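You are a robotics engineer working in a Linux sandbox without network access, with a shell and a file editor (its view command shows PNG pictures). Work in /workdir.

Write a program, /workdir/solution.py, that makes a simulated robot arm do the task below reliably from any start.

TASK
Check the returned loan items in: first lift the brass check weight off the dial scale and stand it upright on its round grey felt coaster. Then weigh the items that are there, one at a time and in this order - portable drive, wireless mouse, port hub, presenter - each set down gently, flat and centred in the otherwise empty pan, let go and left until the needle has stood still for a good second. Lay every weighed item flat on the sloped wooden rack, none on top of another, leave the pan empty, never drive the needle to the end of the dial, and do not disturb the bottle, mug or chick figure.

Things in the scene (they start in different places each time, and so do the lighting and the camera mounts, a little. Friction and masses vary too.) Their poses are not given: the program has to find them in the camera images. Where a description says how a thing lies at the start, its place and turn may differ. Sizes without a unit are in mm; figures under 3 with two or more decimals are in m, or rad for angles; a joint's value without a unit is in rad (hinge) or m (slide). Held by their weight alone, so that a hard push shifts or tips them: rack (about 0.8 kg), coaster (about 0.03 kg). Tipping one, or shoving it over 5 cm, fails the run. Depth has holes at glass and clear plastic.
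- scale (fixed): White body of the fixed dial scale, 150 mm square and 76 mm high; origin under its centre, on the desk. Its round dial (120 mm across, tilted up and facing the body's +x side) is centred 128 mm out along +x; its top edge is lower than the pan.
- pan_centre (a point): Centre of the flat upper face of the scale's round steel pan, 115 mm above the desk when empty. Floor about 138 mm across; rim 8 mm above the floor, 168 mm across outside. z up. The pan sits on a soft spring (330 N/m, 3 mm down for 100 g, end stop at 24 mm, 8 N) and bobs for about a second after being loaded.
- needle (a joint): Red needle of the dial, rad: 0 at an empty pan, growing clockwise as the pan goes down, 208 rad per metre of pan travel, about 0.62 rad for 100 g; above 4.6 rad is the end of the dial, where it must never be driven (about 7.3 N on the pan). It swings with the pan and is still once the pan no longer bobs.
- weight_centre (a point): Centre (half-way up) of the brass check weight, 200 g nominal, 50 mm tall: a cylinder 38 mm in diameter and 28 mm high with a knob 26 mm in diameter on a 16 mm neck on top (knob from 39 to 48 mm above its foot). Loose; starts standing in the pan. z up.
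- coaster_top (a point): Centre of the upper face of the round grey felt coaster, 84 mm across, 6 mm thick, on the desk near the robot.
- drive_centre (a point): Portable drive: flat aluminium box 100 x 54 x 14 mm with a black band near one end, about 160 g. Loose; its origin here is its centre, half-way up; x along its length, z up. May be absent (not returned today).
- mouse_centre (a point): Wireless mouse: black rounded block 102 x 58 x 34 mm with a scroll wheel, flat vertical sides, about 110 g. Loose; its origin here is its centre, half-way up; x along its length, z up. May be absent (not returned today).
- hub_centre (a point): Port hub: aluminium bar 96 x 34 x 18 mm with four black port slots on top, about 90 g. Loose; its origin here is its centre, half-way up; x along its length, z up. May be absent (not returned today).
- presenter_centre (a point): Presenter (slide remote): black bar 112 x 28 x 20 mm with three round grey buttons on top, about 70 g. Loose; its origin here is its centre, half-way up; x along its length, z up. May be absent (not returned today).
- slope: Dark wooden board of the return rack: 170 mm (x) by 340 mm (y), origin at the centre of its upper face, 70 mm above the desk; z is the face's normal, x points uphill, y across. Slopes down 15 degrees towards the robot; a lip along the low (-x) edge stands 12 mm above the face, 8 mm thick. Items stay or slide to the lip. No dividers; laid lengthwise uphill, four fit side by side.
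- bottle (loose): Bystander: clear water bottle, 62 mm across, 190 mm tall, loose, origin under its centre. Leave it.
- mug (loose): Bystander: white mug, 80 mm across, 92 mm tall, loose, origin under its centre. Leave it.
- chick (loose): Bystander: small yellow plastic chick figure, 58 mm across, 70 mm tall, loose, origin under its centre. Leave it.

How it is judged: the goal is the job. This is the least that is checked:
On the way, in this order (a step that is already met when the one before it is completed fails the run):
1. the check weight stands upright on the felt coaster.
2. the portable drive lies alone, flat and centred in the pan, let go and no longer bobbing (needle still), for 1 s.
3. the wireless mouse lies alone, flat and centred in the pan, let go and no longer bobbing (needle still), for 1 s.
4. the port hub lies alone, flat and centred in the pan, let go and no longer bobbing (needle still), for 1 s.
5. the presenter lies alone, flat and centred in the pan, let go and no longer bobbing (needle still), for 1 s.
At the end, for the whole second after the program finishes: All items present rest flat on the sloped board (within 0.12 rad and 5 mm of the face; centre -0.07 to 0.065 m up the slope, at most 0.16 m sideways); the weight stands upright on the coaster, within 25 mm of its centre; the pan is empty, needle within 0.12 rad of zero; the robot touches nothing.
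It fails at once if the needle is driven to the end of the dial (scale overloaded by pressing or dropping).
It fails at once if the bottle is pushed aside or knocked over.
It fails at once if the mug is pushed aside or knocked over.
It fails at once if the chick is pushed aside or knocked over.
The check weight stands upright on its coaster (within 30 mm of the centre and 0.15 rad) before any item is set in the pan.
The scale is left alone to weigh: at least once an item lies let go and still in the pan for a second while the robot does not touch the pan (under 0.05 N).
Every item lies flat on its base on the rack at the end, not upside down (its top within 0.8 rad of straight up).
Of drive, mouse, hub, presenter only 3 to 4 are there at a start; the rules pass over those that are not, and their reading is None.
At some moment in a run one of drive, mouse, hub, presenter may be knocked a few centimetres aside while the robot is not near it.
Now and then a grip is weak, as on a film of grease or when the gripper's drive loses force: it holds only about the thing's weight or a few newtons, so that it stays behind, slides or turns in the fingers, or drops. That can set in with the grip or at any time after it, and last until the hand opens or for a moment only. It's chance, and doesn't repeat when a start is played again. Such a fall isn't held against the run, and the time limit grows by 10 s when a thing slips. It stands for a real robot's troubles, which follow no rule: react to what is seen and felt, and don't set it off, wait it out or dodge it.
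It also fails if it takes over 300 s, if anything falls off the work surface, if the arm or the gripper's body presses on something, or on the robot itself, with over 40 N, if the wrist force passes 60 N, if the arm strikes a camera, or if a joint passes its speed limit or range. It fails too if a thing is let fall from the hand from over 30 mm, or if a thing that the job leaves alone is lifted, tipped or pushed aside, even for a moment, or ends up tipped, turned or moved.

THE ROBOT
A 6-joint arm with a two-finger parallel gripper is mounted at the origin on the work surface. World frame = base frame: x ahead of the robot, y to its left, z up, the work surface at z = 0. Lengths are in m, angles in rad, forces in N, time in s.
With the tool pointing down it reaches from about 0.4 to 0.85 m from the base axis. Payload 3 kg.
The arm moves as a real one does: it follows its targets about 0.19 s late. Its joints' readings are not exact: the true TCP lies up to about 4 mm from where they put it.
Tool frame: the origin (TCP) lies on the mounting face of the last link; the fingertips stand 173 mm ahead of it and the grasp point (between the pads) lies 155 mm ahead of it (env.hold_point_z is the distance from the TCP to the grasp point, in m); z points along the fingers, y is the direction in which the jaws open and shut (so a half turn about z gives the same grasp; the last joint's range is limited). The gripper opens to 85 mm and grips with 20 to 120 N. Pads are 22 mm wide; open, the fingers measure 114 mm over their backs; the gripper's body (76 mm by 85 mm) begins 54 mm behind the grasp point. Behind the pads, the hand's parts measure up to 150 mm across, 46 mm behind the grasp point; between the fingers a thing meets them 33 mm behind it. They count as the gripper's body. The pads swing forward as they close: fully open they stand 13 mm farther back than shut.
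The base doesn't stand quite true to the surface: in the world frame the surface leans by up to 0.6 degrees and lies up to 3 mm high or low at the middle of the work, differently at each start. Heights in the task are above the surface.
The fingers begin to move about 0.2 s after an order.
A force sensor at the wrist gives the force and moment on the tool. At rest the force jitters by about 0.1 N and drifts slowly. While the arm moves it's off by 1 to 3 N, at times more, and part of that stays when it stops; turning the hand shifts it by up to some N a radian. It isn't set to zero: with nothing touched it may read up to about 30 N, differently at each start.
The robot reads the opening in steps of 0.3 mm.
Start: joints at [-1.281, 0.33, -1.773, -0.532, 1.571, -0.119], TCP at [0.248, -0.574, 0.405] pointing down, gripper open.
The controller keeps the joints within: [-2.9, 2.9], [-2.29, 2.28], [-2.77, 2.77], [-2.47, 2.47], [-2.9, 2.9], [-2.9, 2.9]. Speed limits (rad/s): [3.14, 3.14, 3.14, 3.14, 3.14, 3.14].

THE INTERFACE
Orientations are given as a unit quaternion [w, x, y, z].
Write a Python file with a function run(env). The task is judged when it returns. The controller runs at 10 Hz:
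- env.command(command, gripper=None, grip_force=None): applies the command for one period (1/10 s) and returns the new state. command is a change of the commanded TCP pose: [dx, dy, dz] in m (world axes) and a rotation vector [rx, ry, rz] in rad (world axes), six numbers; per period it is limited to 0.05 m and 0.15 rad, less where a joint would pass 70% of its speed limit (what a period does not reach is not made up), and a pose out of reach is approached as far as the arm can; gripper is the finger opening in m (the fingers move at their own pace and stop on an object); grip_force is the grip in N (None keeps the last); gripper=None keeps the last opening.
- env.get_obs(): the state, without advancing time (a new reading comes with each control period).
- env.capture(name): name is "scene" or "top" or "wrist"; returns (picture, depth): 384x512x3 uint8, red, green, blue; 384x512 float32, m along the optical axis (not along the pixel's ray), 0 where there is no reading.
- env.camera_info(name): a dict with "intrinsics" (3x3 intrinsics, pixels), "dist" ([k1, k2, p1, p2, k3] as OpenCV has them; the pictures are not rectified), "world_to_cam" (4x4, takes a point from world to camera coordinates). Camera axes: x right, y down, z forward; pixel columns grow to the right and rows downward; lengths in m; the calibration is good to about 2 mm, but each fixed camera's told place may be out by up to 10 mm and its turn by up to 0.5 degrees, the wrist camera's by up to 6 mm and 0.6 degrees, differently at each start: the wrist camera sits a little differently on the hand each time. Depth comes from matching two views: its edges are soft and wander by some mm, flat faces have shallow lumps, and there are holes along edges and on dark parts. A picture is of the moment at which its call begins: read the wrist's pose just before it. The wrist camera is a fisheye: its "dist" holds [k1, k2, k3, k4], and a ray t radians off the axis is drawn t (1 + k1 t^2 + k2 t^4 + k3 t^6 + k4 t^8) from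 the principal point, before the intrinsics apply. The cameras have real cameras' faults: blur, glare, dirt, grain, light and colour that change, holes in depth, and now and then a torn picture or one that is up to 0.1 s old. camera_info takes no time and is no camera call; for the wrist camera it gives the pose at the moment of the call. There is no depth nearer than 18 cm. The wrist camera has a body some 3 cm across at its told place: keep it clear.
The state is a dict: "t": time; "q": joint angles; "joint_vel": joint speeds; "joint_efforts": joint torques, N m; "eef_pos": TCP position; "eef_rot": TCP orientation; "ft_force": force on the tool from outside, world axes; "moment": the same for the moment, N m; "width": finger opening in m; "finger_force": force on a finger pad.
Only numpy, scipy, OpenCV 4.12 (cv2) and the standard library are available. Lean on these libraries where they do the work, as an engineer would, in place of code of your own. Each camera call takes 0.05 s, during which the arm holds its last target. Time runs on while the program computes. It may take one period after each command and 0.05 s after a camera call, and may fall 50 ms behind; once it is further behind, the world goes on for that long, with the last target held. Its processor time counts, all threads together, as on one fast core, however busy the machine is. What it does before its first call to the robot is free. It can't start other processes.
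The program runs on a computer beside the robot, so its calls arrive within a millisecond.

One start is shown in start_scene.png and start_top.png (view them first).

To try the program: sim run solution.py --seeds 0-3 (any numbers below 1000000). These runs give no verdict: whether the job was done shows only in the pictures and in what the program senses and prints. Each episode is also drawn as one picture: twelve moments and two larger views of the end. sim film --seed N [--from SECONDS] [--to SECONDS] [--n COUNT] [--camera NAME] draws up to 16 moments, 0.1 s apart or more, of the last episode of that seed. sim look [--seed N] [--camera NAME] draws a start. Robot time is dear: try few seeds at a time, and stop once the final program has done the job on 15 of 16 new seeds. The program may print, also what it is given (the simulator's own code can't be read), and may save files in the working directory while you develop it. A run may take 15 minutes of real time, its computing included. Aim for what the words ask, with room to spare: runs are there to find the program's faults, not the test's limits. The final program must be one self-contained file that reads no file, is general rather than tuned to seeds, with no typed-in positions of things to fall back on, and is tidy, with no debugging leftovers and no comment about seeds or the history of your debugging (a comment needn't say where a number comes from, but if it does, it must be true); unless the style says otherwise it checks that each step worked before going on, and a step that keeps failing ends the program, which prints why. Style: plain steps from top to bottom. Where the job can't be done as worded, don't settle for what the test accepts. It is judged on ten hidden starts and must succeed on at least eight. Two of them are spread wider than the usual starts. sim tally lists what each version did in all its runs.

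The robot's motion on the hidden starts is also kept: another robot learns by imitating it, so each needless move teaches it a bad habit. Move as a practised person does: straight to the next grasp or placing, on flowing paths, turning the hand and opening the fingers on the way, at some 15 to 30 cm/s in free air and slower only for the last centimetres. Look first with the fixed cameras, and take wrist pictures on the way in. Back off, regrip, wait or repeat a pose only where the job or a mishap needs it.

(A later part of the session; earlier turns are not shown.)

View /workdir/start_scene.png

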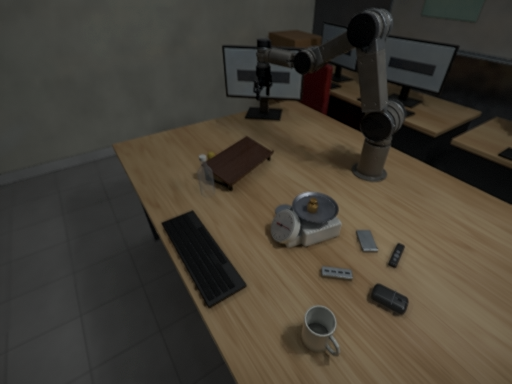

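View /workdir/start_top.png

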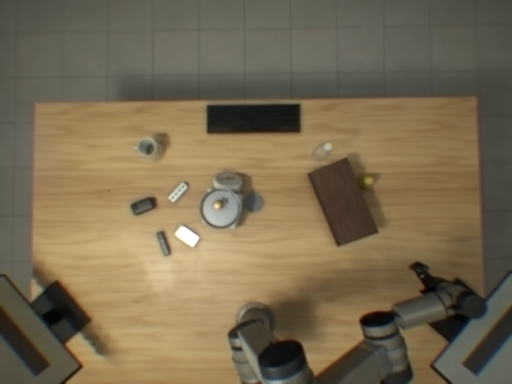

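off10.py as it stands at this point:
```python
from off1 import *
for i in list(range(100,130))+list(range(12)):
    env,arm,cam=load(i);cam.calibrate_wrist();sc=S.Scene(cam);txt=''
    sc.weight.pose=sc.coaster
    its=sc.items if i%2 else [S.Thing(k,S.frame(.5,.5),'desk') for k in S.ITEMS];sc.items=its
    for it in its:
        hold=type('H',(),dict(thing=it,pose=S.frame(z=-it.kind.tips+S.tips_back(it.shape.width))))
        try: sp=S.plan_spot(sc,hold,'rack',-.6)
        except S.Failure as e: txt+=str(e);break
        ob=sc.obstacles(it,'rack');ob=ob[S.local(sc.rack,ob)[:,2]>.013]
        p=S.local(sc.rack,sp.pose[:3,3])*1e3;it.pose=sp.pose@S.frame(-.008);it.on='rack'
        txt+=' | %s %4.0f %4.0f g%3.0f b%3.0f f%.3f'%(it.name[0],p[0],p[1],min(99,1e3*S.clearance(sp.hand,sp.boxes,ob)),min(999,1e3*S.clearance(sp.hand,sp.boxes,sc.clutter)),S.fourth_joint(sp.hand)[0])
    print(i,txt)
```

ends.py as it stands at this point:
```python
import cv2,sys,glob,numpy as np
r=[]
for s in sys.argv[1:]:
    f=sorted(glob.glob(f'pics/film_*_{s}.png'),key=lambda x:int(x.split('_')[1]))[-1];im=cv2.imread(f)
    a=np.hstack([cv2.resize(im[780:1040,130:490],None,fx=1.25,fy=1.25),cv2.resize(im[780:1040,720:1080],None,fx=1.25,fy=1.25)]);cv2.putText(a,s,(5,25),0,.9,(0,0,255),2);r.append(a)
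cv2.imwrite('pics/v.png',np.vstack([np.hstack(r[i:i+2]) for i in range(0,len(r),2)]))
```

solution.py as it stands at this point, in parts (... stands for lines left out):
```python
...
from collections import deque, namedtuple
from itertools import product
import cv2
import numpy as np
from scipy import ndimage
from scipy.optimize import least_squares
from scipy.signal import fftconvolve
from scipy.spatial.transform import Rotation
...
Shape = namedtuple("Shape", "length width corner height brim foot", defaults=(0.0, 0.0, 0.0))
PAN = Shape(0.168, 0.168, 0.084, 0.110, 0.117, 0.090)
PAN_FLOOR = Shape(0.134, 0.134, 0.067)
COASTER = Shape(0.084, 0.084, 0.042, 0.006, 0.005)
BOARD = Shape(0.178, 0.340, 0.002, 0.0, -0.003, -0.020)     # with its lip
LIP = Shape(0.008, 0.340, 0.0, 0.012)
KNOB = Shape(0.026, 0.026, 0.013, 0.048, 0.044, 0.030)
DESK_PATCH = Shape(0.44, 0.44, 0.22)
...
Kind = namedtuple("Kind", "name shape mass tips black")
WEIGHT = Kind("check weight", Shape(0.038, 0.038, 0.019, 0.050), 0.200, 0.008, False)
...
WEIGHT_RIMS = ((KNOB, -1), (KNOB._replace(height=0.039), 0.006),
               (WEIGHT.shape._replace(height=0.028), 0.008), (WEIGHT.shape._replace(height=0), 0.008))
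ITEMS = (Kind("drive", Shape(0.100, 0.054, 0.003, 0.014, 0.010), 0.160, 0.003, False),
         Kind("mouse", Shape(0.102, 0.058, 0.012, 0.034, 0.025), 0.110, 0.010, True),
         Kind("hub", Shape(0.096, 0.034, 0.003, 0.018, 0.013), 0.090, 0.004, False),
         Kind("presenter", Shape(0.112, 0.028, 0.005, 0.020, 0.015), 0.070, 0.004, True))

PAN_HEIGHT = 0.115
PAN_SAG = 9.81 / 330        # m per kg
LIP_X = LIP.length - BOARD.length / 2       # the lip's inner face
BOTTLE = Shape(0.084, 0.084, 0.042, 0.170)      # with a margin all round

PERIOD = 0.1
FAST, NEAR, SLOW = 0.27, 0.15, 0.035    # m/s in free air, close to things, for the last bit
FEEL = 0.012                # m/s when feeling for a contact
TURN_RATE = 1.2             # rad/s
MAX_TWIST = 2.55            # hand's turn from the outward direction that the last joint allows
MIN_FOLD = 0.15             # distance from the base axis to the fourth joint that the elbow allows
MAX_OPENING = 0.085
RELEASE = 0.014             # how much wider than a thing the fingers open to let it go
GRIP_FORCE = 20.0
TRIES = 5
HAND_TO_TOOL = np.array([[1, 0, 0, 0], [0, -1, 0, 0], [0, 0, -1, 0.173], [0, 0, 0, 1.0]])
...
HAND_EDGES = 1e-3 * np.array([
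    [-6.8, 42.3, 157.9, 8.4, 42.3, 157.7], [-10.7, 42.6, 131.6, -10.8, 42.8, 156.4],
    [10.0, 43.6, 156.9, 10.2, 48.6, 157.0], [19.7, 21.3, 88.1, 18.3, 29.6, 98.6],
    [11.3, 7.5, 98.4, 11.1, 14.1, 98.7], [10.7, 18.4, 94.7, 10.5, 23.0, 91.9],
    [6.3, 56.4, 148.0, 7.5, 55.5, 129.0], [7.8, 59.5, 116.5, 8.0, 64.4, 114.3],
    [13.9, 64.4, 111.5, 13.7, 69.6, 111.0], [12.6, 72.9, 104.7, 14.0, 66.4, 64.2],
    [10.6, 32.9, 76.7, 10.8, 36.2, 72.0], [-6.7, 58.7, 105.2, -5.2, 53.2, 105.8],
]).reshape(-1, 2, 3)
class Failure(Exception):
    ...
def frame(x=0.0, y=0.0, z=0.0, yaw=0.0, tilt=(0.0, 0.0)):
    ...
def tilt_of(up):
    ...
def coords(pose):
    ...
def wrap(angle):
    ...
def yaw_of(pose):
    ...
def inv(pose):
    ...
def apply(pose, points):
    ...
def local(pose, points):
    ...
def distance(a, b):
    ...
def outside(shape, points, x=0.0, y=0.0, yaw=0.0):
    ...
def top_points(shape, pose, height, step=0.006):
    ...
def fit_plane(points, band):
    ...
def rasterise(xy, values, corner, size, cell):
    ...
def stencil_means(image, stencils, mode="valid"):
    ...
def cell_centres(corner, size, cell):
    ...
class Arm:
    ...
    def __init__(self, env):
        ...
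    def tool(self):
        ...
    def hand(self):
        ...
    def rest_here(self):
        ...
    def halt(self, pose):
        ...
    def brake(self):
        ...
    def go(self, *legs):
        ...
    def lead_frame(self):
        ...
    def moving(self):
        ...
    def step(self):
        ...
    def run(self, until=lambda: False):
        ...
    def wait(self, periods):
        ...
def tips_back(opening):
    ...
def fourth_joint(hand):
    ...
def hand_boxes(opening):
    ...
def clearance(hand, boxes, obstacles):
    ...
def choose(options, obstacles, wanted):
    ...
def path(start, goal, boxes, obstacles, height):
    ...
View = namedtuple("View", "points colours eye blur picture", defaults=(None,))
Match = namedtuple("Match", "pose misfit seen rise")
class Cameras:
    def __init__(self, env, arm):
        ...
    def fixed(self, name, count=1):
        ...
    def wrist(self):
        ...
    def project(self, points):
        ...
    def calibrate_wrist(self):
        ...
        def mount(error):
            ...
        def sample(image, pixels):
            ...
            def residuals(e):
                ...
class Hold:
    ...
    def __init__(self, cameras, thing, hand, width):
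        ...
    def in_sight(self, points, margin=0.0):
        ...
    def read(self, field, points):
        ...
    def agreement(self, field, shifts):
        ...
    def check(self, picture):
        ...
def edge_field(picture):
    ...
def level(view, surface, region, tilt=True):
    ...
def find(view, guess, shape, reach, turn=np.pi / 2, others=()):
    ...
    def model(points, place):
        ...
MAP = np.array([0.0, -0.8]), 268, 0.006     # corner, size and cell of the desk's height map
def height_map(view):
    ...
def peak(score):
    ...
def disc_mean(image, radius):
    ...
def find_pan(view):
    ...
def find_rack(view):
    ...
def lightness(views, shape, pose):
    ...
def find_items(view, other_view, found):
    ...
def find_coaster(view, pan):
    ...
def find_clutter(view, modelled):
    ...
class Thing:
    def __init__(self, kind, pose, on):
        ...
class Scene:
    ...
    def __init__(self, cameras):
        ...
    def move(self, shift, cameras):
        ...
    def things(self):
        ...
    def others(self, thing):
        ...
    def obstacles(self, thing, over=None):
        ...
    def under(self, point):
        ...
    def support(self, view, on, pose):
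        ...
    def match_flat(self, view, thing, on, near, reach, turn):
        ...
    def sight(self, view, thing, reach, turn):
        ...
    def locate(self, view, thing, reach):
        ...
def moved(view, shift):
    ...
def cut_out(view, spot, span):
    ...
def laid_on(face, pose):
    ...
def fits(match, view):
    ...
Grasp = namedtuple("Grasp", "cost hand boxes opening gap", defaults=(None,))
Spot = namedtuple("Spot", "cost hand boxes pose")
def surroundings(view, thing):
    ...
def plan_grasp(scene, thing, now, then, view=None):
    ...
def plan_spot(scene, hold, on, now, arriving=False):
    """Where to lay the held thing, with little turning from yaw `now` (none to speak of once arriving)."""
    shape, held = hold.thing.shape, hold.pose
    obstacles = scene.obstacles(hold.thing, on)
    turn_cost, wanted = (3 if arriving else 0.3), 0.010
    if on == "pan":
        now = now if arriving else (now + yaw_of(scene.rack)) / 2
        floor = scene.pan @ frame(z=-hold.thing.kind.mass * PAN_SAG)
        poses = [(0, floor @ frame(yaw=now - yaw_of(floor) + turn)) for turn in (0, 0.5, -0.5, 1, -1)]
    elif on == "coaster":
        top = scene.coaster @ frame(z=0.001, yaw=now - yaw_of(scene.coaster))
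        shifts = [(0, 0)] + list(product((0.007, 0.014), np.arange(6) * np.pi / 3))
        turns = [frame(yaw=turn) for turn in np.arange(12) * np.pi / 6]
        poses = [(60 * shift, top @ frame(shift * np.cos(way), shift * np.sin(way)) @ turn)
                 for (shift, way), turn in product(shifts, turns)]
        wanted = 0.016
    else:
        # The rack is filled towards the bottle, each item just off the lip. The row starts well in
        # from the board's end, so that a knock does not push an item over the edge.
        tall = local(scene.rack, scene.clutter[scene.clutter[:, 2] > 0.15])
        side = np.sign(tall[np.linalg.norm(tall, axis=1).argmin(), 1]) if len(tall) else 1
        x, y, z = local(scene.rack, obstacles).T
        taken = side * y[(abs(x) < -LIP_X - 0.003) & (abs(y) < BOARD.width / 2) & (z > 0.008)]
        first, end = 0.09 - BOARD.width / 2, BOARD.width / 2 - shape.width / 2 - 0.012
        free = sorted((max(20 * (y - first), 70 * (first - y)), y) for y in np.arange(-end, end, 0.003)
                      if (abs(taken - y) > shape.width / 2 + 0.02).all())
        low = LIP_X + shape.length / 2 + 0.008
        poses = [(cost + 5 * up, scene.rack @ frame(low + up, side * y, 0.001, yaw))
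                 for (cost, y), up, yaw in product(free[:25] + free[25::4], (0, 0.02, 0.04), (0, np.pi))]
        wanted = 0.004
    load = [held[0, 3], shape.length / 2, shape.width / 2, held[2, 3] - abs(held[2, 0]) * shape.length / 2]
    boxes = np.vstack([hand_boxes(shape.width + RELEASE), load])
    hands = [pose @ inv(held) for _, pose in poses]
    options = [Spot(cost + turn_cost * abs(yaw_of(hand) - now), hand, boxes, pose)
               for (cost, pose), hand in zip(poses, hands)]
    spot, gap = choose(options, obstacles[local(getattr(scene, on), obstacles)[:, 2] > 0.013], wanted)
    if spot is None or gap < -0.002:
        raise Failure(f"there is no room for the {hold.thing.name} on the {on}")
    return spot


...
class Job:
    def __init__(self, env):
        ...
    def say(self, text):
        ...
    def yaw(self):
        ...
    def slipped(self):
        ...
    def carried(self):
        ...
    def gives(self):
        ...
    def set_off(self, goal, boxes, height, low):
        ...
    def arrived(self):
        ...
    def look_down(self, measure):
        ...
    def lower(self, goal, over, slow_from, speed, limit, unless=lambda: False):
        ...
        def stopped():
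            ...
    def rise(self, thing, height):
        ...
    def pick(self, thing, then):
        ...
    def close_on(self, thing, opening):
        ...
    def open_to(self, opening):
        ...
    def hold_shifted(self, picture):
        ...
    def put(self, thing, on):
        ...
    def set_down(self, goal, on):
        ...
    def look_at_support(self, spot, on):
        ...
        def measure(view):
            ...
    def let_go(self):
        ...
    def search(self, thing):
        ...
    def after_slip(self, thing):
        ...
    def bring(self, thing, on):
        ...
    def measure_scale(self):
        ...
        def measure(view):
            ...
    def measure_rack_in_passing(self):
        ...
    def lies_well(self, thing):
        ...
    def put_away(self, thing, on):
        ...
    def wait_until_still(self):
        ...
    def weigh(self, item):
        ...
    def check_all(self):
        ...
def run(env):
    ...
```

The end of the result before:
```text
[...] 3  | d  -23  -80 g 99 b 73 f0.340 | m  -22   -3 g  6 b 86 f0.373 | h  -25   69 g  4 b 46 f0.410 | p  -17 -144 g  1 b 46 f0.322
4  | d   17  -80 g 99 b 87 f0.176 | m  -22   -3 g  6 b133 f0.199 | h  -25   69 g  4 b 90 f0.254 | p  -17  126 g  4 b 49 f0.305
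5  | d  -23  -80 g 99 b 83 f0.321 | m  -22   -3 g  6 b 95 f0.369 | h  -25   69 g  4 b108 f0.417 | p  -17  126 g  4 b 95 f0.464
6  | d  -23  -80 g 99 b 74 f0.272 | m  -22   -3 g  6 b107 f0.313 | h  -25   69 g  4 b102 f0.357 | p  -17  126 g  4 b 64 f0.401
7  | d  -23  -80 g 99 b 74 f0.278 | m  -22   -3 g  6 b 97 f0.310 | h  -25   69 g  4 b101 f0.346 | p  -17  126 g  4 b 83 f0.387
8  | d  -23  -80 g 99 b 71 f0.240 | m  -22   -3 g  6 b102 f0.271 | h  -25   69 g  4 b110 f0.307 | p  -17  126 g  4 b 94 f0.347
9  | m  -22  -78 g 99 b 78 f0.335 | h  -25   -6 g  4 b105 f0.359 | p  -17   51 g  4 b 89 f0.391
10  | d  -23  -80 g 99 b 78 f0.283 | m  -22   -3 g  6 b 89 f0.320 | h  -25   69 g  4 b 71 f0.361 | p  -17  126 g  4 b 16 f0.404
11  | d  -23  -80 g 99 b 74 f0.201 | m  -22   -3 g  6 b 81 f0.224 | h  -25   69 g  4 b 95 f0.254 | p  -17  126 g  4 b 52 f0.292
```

```bash
cd /workdir && sed -i 's/first, end = 0.09 - BOARD/first, end = 0.096 - BOARD/; s/70 \* (first - y)/52 * (first - y)/; s/^BOTTLE = Shape(0.084, 0.084, 0.042, 0.170) /BOTTLE = Shape(0.100, 0.100, 0.050, 0.180) /' solution.py && OMP_NUM_THREADS=1 OPENBLAS_NUM_THREADS=1 python3 off10.py
```

```text
100  | d  -23  -74 g 99 b 76 f0.252 | m  -22    3 g  6 b 93 f0.281 | h  -25   75 g  4 b 99 f0.315 | p  -17 -141 g  4 b 41 f0.240
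101  | m  -22  -72 g 99 b 81 f0.256 | h  -25    0 g  4 b108 f0.291 | p  -17   57 g  4 b 99 f0.332
102  | d  -23  -74 g 75 b 81 f0.180 | m  -22    3 g  6 b151 f0.229 | h  -25   75 g  4 b121 f0.280 | p   23 -141 g  4 b 53 f0.184
103  | d  -23  -74 g 99 b 77 f0.286 | m  -22    3 g  6 b107 f0.322 | p  -17   72 g  4 b 98 f0.365
104  | d  -23  -74 g 99 b 78 f0.187 | m  -22    3 g  6 b111 f0.219 | h  -25   75 g  4 b 82 f0.257 | p    3 -141 g  4 b 39 f0.192
105  | d  -23  -74 g 99 b 78 f0.287 | m  -22    3 g  6 b 96 f0.323 | h  -25   75 g  4 b 76 f0.362 | p  -17 -141 g  4 b 45 f0.267
106  | d   17  -74 g 99 b 76 f0.185 | m  -22    3 g  6 b 99 f0.202 | h  -25   75 g  4 b 50 f0.254 | p  -17  132 g  4 b 38 f0.303
107  | d  -23  -74 g 99 b 77 f0.355 | m  -22    3 g  6 b 80 f0.382 | p  -17   72 g  4 b 78 f0.417
108  | d   17  -74 g 99 b 73 f0.184 | m   -2    3 g  6 b145 f0.188 | h  -25   75 g  4 b112 f0.202 | p   23 -141 g  4 b 34 f0.180
109  | d  -23  -74 g 86 b 77 f0.259 | m  -22    3 g  6 b 92 f0.305 | h  -25   75 g  4 b 68 f0.352 | p  -17 -141 g  4 b 44 f0.230
110  | d  -23  -74 g 99 b 73 f0.212 | m  -22    3 g  6 b101 f0.225 | h  -25   75 g  4 b 84 f0.247 | p  -17 -141 g  4 b 37 f0.215
111  | m  -22  -72 g 99 b 77 f0.224 | h  -25    0 g  4 b110 f0.235 | p  -17   57 g  4 b 87 f0.260
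112  | d  -23  -74 g 99 b 92 f0.253 | m  -22    3 g  6 b121 f0.308 | h  -25   75 g  4 b 73 f0.363 | p  -17 -141 g  4 b 66 f0.213
113  | d  -23  -74 g 99 b 77 f0.201 | m  -22    3 g  6 b132 f0.246 | h  -25   75 g  4 b 90 f0.294 | p    3 -141 g  4 b 49 f0.191
114  | d  -23  -74 g 99 b 79 f0.334 | m  -22    3 g  6 b 89 f0.369 | h  -25   75 g  4 b 37 f0.407 | p  -17 -141 g  4 b 46 f0.315
115  | d  -23  -74 g 99 b 81 f0.187 | m  -22    3 g  6 b127 f0.229 | h  -25   75 g  4 b 85 f0.274 | p    3 -141 g  4 b 52 f0.182
116  | d  -23  -74 g 99 b 76 f0.211 | m  -22    3 g  6 b109 f0.232 | h  -25   75 g  4 b113 f0.260 | p  -17 -141 g  4 b 40 f0.207
117  | d  -23  -74 g 79 b 82 f0.232 | m  -22    3 g  6 b117 f0.285 | p  -17   72 g  4 b 75 f0.341
118  | d  -23  -74 g 99 b 74 f0.305 | m  -22    3 g  6 b 90 f0.325 | h  -25   75 g  4 b 96 f0.351 | p  -17 -141 g  4 b 39 f0.300
119  | d  -23  -74 g 99 b 80 f0.348 | m  -22    3 g  6 b 81 f0.390 | h  -25   75 g  4 b 21 f0.433 | p  -17 -141 g  4 b 48 f0.322
120  | d  -23  -74 g 99 b 74 f0.248 | m  -22    3 g  6 b 99 f0.271 | h  -25   75 g  4 b 79 f0.301 | p  -17 -141 g  4 b 39 f0.241
121  | d  -23  -74 g 99 b 73 f0.331 | m  -22    3 g  6 b 93 f0.365 | h  -25   75 g  4 b 37 f0.402
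122  | d  -23  -74 g 99 b 79 f0.294 | m  -22    3 g  6 b108 f0.336 | h  -25   75 g  4 b119 f0.379 | p  -17 -141 g  4 b 49 f0.269
123  | d  -23  -74 g 99 b 75 f0.211 | m  -22    3 g  6 b108 f0.235 | h  -25   75 g  4 b111 f0.265 | p  -17 -141 g  4 b 42 f0.205
124  | d  -23  -74 g 99 b 78 f0.242 | m  -22    3 g  6 b149 f0.267 | h  -25   75 g  4 b130 f0.299 | p  -17 -141 g  4 b 40 f0.234
125  | d  -23  -74 g 51 b 81 f0.243 | m  -22    3 g  6 b 43 f0.294 | h  -25   75 g  4 b 53 f0.345 | p  -17 -141 g  4 b 50 f0.210
126  | d  -23  -74 g 99 b 79 f0.292 | m  -22    3 g  6 b 80 f0.326 | h  -25   75 g  4 b106 f0.363 | p  -17 -141 g  4 b 44 f0.275
127  | d  -23  -74 g 99 b 74 f0.183 | m  -22    3 g  6 b 72 f0.200 | h  -25   75 g  4 b 94 f0.226
128  | d  -23  -74 g 99 b 77 f0.321 | m  -22    3 g  6 b 81 f0.357 | h  -25   75 g  4 b 59 f0.397 | p  -17 -141 g  4 b 45 f0.301
129  | d  -23  -74 g 99 b 78 f0.280 | m  -22    3 g  6 b113 f0.318 | p  -17   72 g  4 b 85 f0.362
0  | d  -23  -74 g 99 b 82 f0.295 | m  -22    3 g  6 b107 f0.348 | h  -25   75 g  4 b 94 f0.402 | p  -17 -141 g  4 b 53 f0.257
1  | m  -22  -72 g 99 b 85 f0.252 | h  -25    0 g  4 b116 f0.294 | p  -17   57 g  4 b 90 f0.338
2  | d  -23  -74 g 99 b 81 f0.359 | m  -22    3 g  6 b 96 f0.407 | h  -25   75 g  4 b 74 f0.455 | p  -17 -141 g  4 b 53 f0.327
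3  | d  -23  -74 g 99 b 78 f0.342 | m  -22    3 g  6 b 86 f0.376 | h  -25   75 g  4 b 29 f0.413 | p  -17 -141 g  4 b 47 f0.323
4  | d   17  -74 g 99 b 92 f0.180 | m  -22    3 g  6 b120 f0.203 | h  -25   75 g  4 b 74 f0.259 | p  -17  132 g  4 b 33 f0.311
5  | d  -23  -74 g 99 b 88 f0.324 | m  -22    3 g  6 b 96 f0.373 | h  -25   75 g  4 b103 f0.421 | p  -17 -141 g  4 b 62 f0.292
6  | d  -23  -74 g 99 b 79 f0.275 | m  -22    3 g  6 b107 f0.317 | h  -25   75 g  4 b 86 f0.361 | p  -17 -141 g  4 b 47 f0.250
7  | d  -23  -74 g 99 b 79 f0.280 | m  -22    3 g  6 b 96 f0.313 | h  -25   75 g  4 b 97 f0.350 | p  -17 -141 g  4 b 41 f0.264
8  | d  -23  -74 g 99 b 76 f0.242 | m  -22    3 g  6 b103 f0.274 | h  -25   75 g  4 b109 f0.310 | p  -17 -141 g  4 b 43 f0.227
9  | m  -22  -72 g 99 b 82 f0.337 | h  -25    0 g  4 b105 f0.361 | p  -17   57 g  4 b 85 f0.394
10  | d  -23  -74 g 99 b 83 f0.286 | m  -22    3 g  6 b 87 f0.324 | h  -25   75 g  4 b 58 f0.365 | p  -17 -141 g  4 b 49 f0.264
11  | d  -23  -74 g 99 b 78 f0.203 | m  -22    3 g  6 b 83 f0.227 | h  -25   75 g  4 b 79 f0.257 | p  -17 -141 g  4 b 44 f0.196
```

```bash
cd /workdir && grep -n "^BOTTLE" solution.py; sim run solution.py --seeds 300-305 | tee out1.txt | grep -vE "is weighed|is on the|printed|drawn"; python3 ends.py 300 301 302 303 304 305
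```

View /workdir/pics/v.png

```text
44:BOTTLE = Shape(0.100, 0.100, 0.050, 0.180)      # with a margin all round
seed 300: ran (77.15 s, 0.4 s of it while the program computed)
  peaks (forces smoothed over 0.04 s; joint_speed as a share of its limit): {'wrist_N': 26.55, 'joint_speed': 0.39}
      0.0 s  found: drive, mouse, hub, presenter
     13.2 s  the drive has slipped out of the fingers
     75.7 s  done
seed 301: ran (60.23 s, 0.47 s of it while the program computed)
  peaks (forces smoothed over 0.04 s; joint_speed as a share of its limit): {'wrist_N': 3.56, 'joint_speed': 0.22}
      0.0 s  found: mouse, hub, presenter
     58.8 s  done
seed 302: ran (59.33 s, 0.57 s of it while the program computed)
  peaks (forces smoothed over 0.04 s; joint_speed as a share of its limit): {'wrist_N': 5.52, 'joint_speed': 0.34}
      0.0 s  found: drive, mouse, presenter
     57.9 s  done
seed 303: ran (61.34 s, 0.59 s of it while the program computed)
  peaks (forces smoothed over 0.04 s; joint_speed as a share of its limit): {'wrist_N': 4.62, 'joint_speed': 0.31}
      0.0 s  found: drive, mouse, hub
     59.9 s  done
seed 304: ran (56.81 s, 0.26 s of it while the program computed)
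  peaks (forces smoothed over 0.04 s; joint_speed as a share of its limit): {'wrist_N': 4.91, 'joint_speed': 0.36}
      0.0 s  found: drive, mouse, presenter
     55.4 s  done
seed 305: ran (73.08 s, 0.23 s of it while the program computed)
  peaks (forces smoothed over 0.04 s; joint_speed as a share of its limit): {'wrist_N': 5.41, 'joint_speed': 0.51}
      0.0 s  found: drive, mouse, hub, presenter
     71.6 s  done
6 run
```

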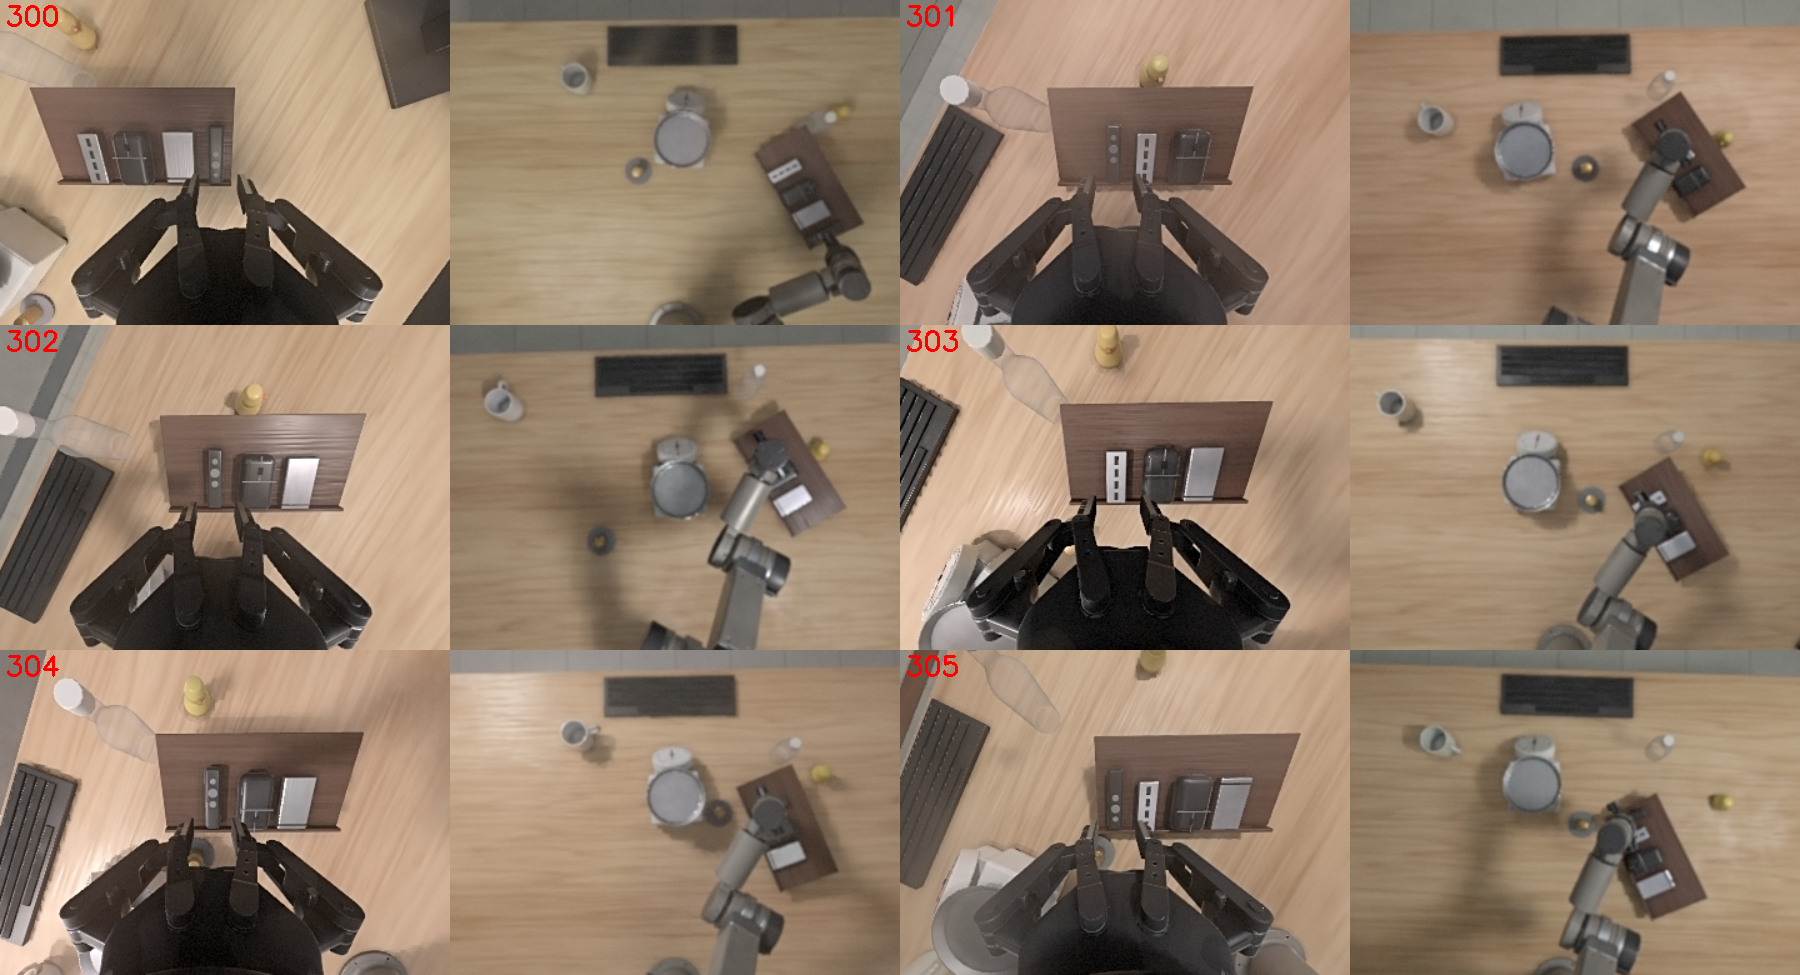

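```bash
cd /workdir && sim run solution.py --seeds 306-311 | tee out2.txt | grep -vE "is weighed|is on the|printed|drawn"; python3 ends.py 306 307 308 309 310 311
```

View /workdir/pics/v.png

```text
seed 306: ran (72.98 s, 0.28 s of it while the program computed)
  peaks (forces smoothed over 0.04 s; joint_speed as a share of its limit): {'wrist_N': 11.32, 'joint_speed': 0.36}
      0.0 s  found: drive, mouse, hub, presenter
     71.5 s  done
seed 307: ran (59.6 s, 0.15 s of it while the program computed)
  peaks (forces smoothed over 0.04 s; joint_speed as a share of its limit): {'wrist_N': 6.24, 'joint_speed': 0.38}
      0.0 s  found: drive, hub, presenter
     58.1 s  done
seed 308: ran (56.44 s, 0.49 s of it while the program computed)
  peaks (forces smoothed over 0.04 s; joint_speed as a share of its limit): {'wrist_N': 4.19, 'joint_speed': 0.46}
      0.0 s  found: drive, mouse, hub
     55.0 s  done
seed 309: ran (58.35 s, 0.2 s of it while the program computed)
  peaks (forces smoothed over 0.04 s; joint_speed as a share of its limit): {'wrist_N': 6.06, 'joint_speed': 0.34}
      0.0 s  found: drive, mouse, presenter
     56.9 s  done
seed 310: ran (73.84 s, 0.14 s of it while the program computed)
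  peaks (forces smoothed over 0.04 s; joint_speed as a share of its limit): {'wrist_N': 5.0, 'joint_speed': 0.37}
      0.0 s  found: drive, mouse, hub, presenter
     72.3 s  done
seed 311: ran (74.2 s, 0.3 s of it while the program computed)
  peaks (forces smoothed over 0.04 s; joint_speed as a share of its limit): {'wrist_N': 4.92, 'joint_speed': 0.35}
      0.0 s  found: drive, mouse, hub, presenter
     72.7 s  done
6 run
```

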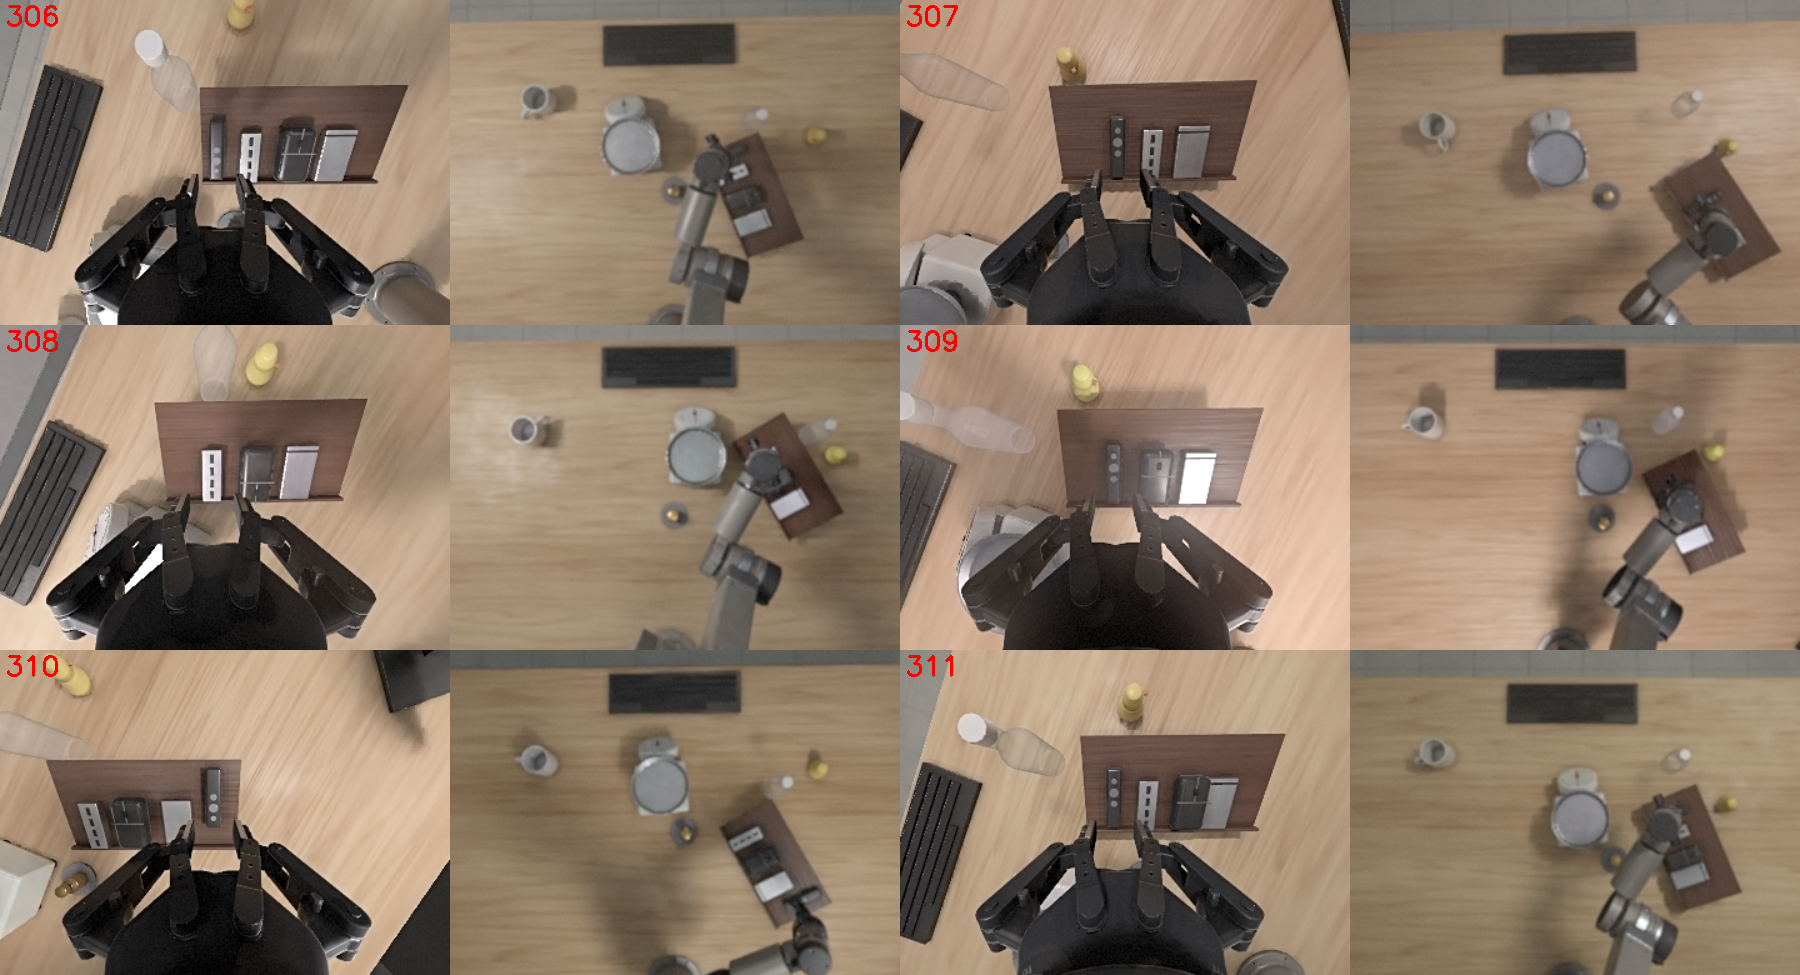

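```bash
cd /workdir && sim run solution.py --seeds 312-315 | tee out3.txt | grep -vE "is weighed|is on the|printed|drawn"; python3 ends.py 312 313 314 315; sim film --seed 311 --from 41 --to 73 --n 9 --camera wrist; sim tally | tail -2; grep -c "is weighed" out?.txt
```

View /workdir/pics/v.png

```text
seed 312: ran (78.02 s, 0.37 s of it while the program computed)
  peaks (forces smoothed over 0.04 s; joint_speed as a share of its limit): {'wrist_N': 10.91, 'joint_speed': 0.32}
      0.0 s  found: drive, mouse, hub, presenter
     53.7 s  the grip on the hub has given
     76.5 s  done
seed 313: ran (60.08 s, 0.23 s of it while the program computed)
  peaks (forces smoothed over 0.04 s; joint_speed as a share of its limit): {'wrist_N': 5.42, 'joint_speed': 0.28}
      0.0 s  found: drive, hub, presenter
     58.6 s  done
seed 314: ran (78.57 s, 0.22 s of it while the program computed)
  peaks (forces smoothed over 0.04 s; joint_speed as a share of its limit): {'wrist_N': 4.52, 'joint_speed': 0.38}
      0.0 s  found: drive, mouse, hub, presenter
     38.0 s  the grip on the mouse has given
     77.0 s  done
seed 315: ran (59.38 s, 0.23 s of it while the program computed)
  peaks (forces smoothed over 0.04 s; joint_speed as a share of its limit): {'wrist_N': 5.14, 'joint_speed': 0.48}
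      0.0 s  found: mouse, hub, presenter
     57.9 s  done
4 run
picture: /workdir/pics/part_4_311.png
version 16, solution.py: 10 runs, on seeds 200-209; peak wrist force 19 N, highest fall 12 mm, largest shift of a thing to be left alone 0 mm
version 17, solution.py as it stands: 16 runs, on seeds 300-315; peak wrist force 27 N, highest fall 0 mm, largest shift of a thing to be left alone 0 mm
out1.txt:20
out2.txt:21
out3.txt:14
```

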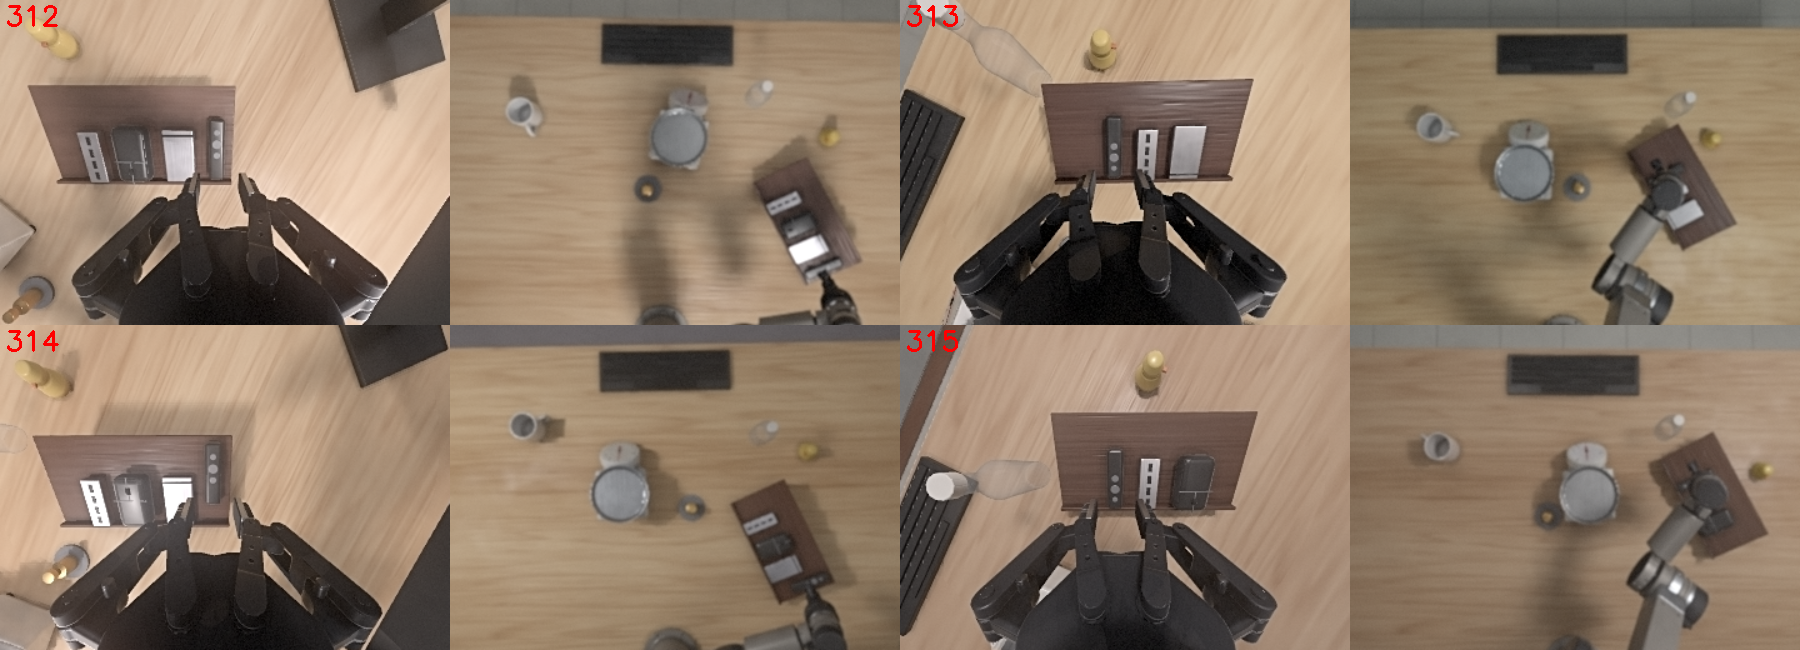

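View /workdir/pics/part_4_311.png

```bash
cd /workdir && grep -nE "debug|seed|open\(|pickle" solution.py; awk 'length>120' solution.py; wc -l solution.py; tail -14 solution.py
```

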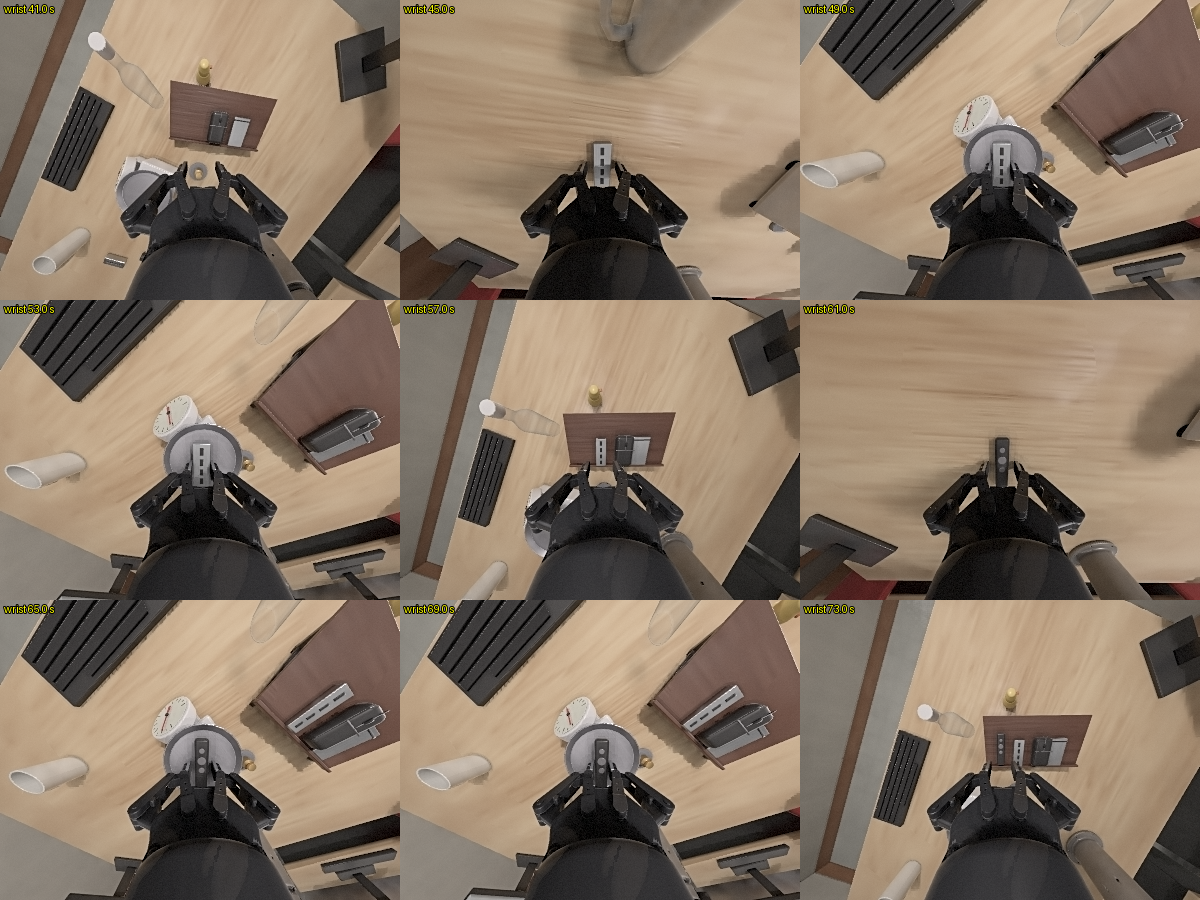

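```text
1337 solution.py

def run(env):
    try:
        job = Job(env)
        job.say("found: " + ", ".join(item.name for item in job.scene.items))
        job.measure_scale()
        job.put_away(job.scene.weight, "coaster")
        for item in job.scene.items:
            job.weigh(item)
            job.put_away(item, "rack")
        job.check_all()
        job.say("done")
    except Failure as failure:
        print(f"stopped: {failure}")
```

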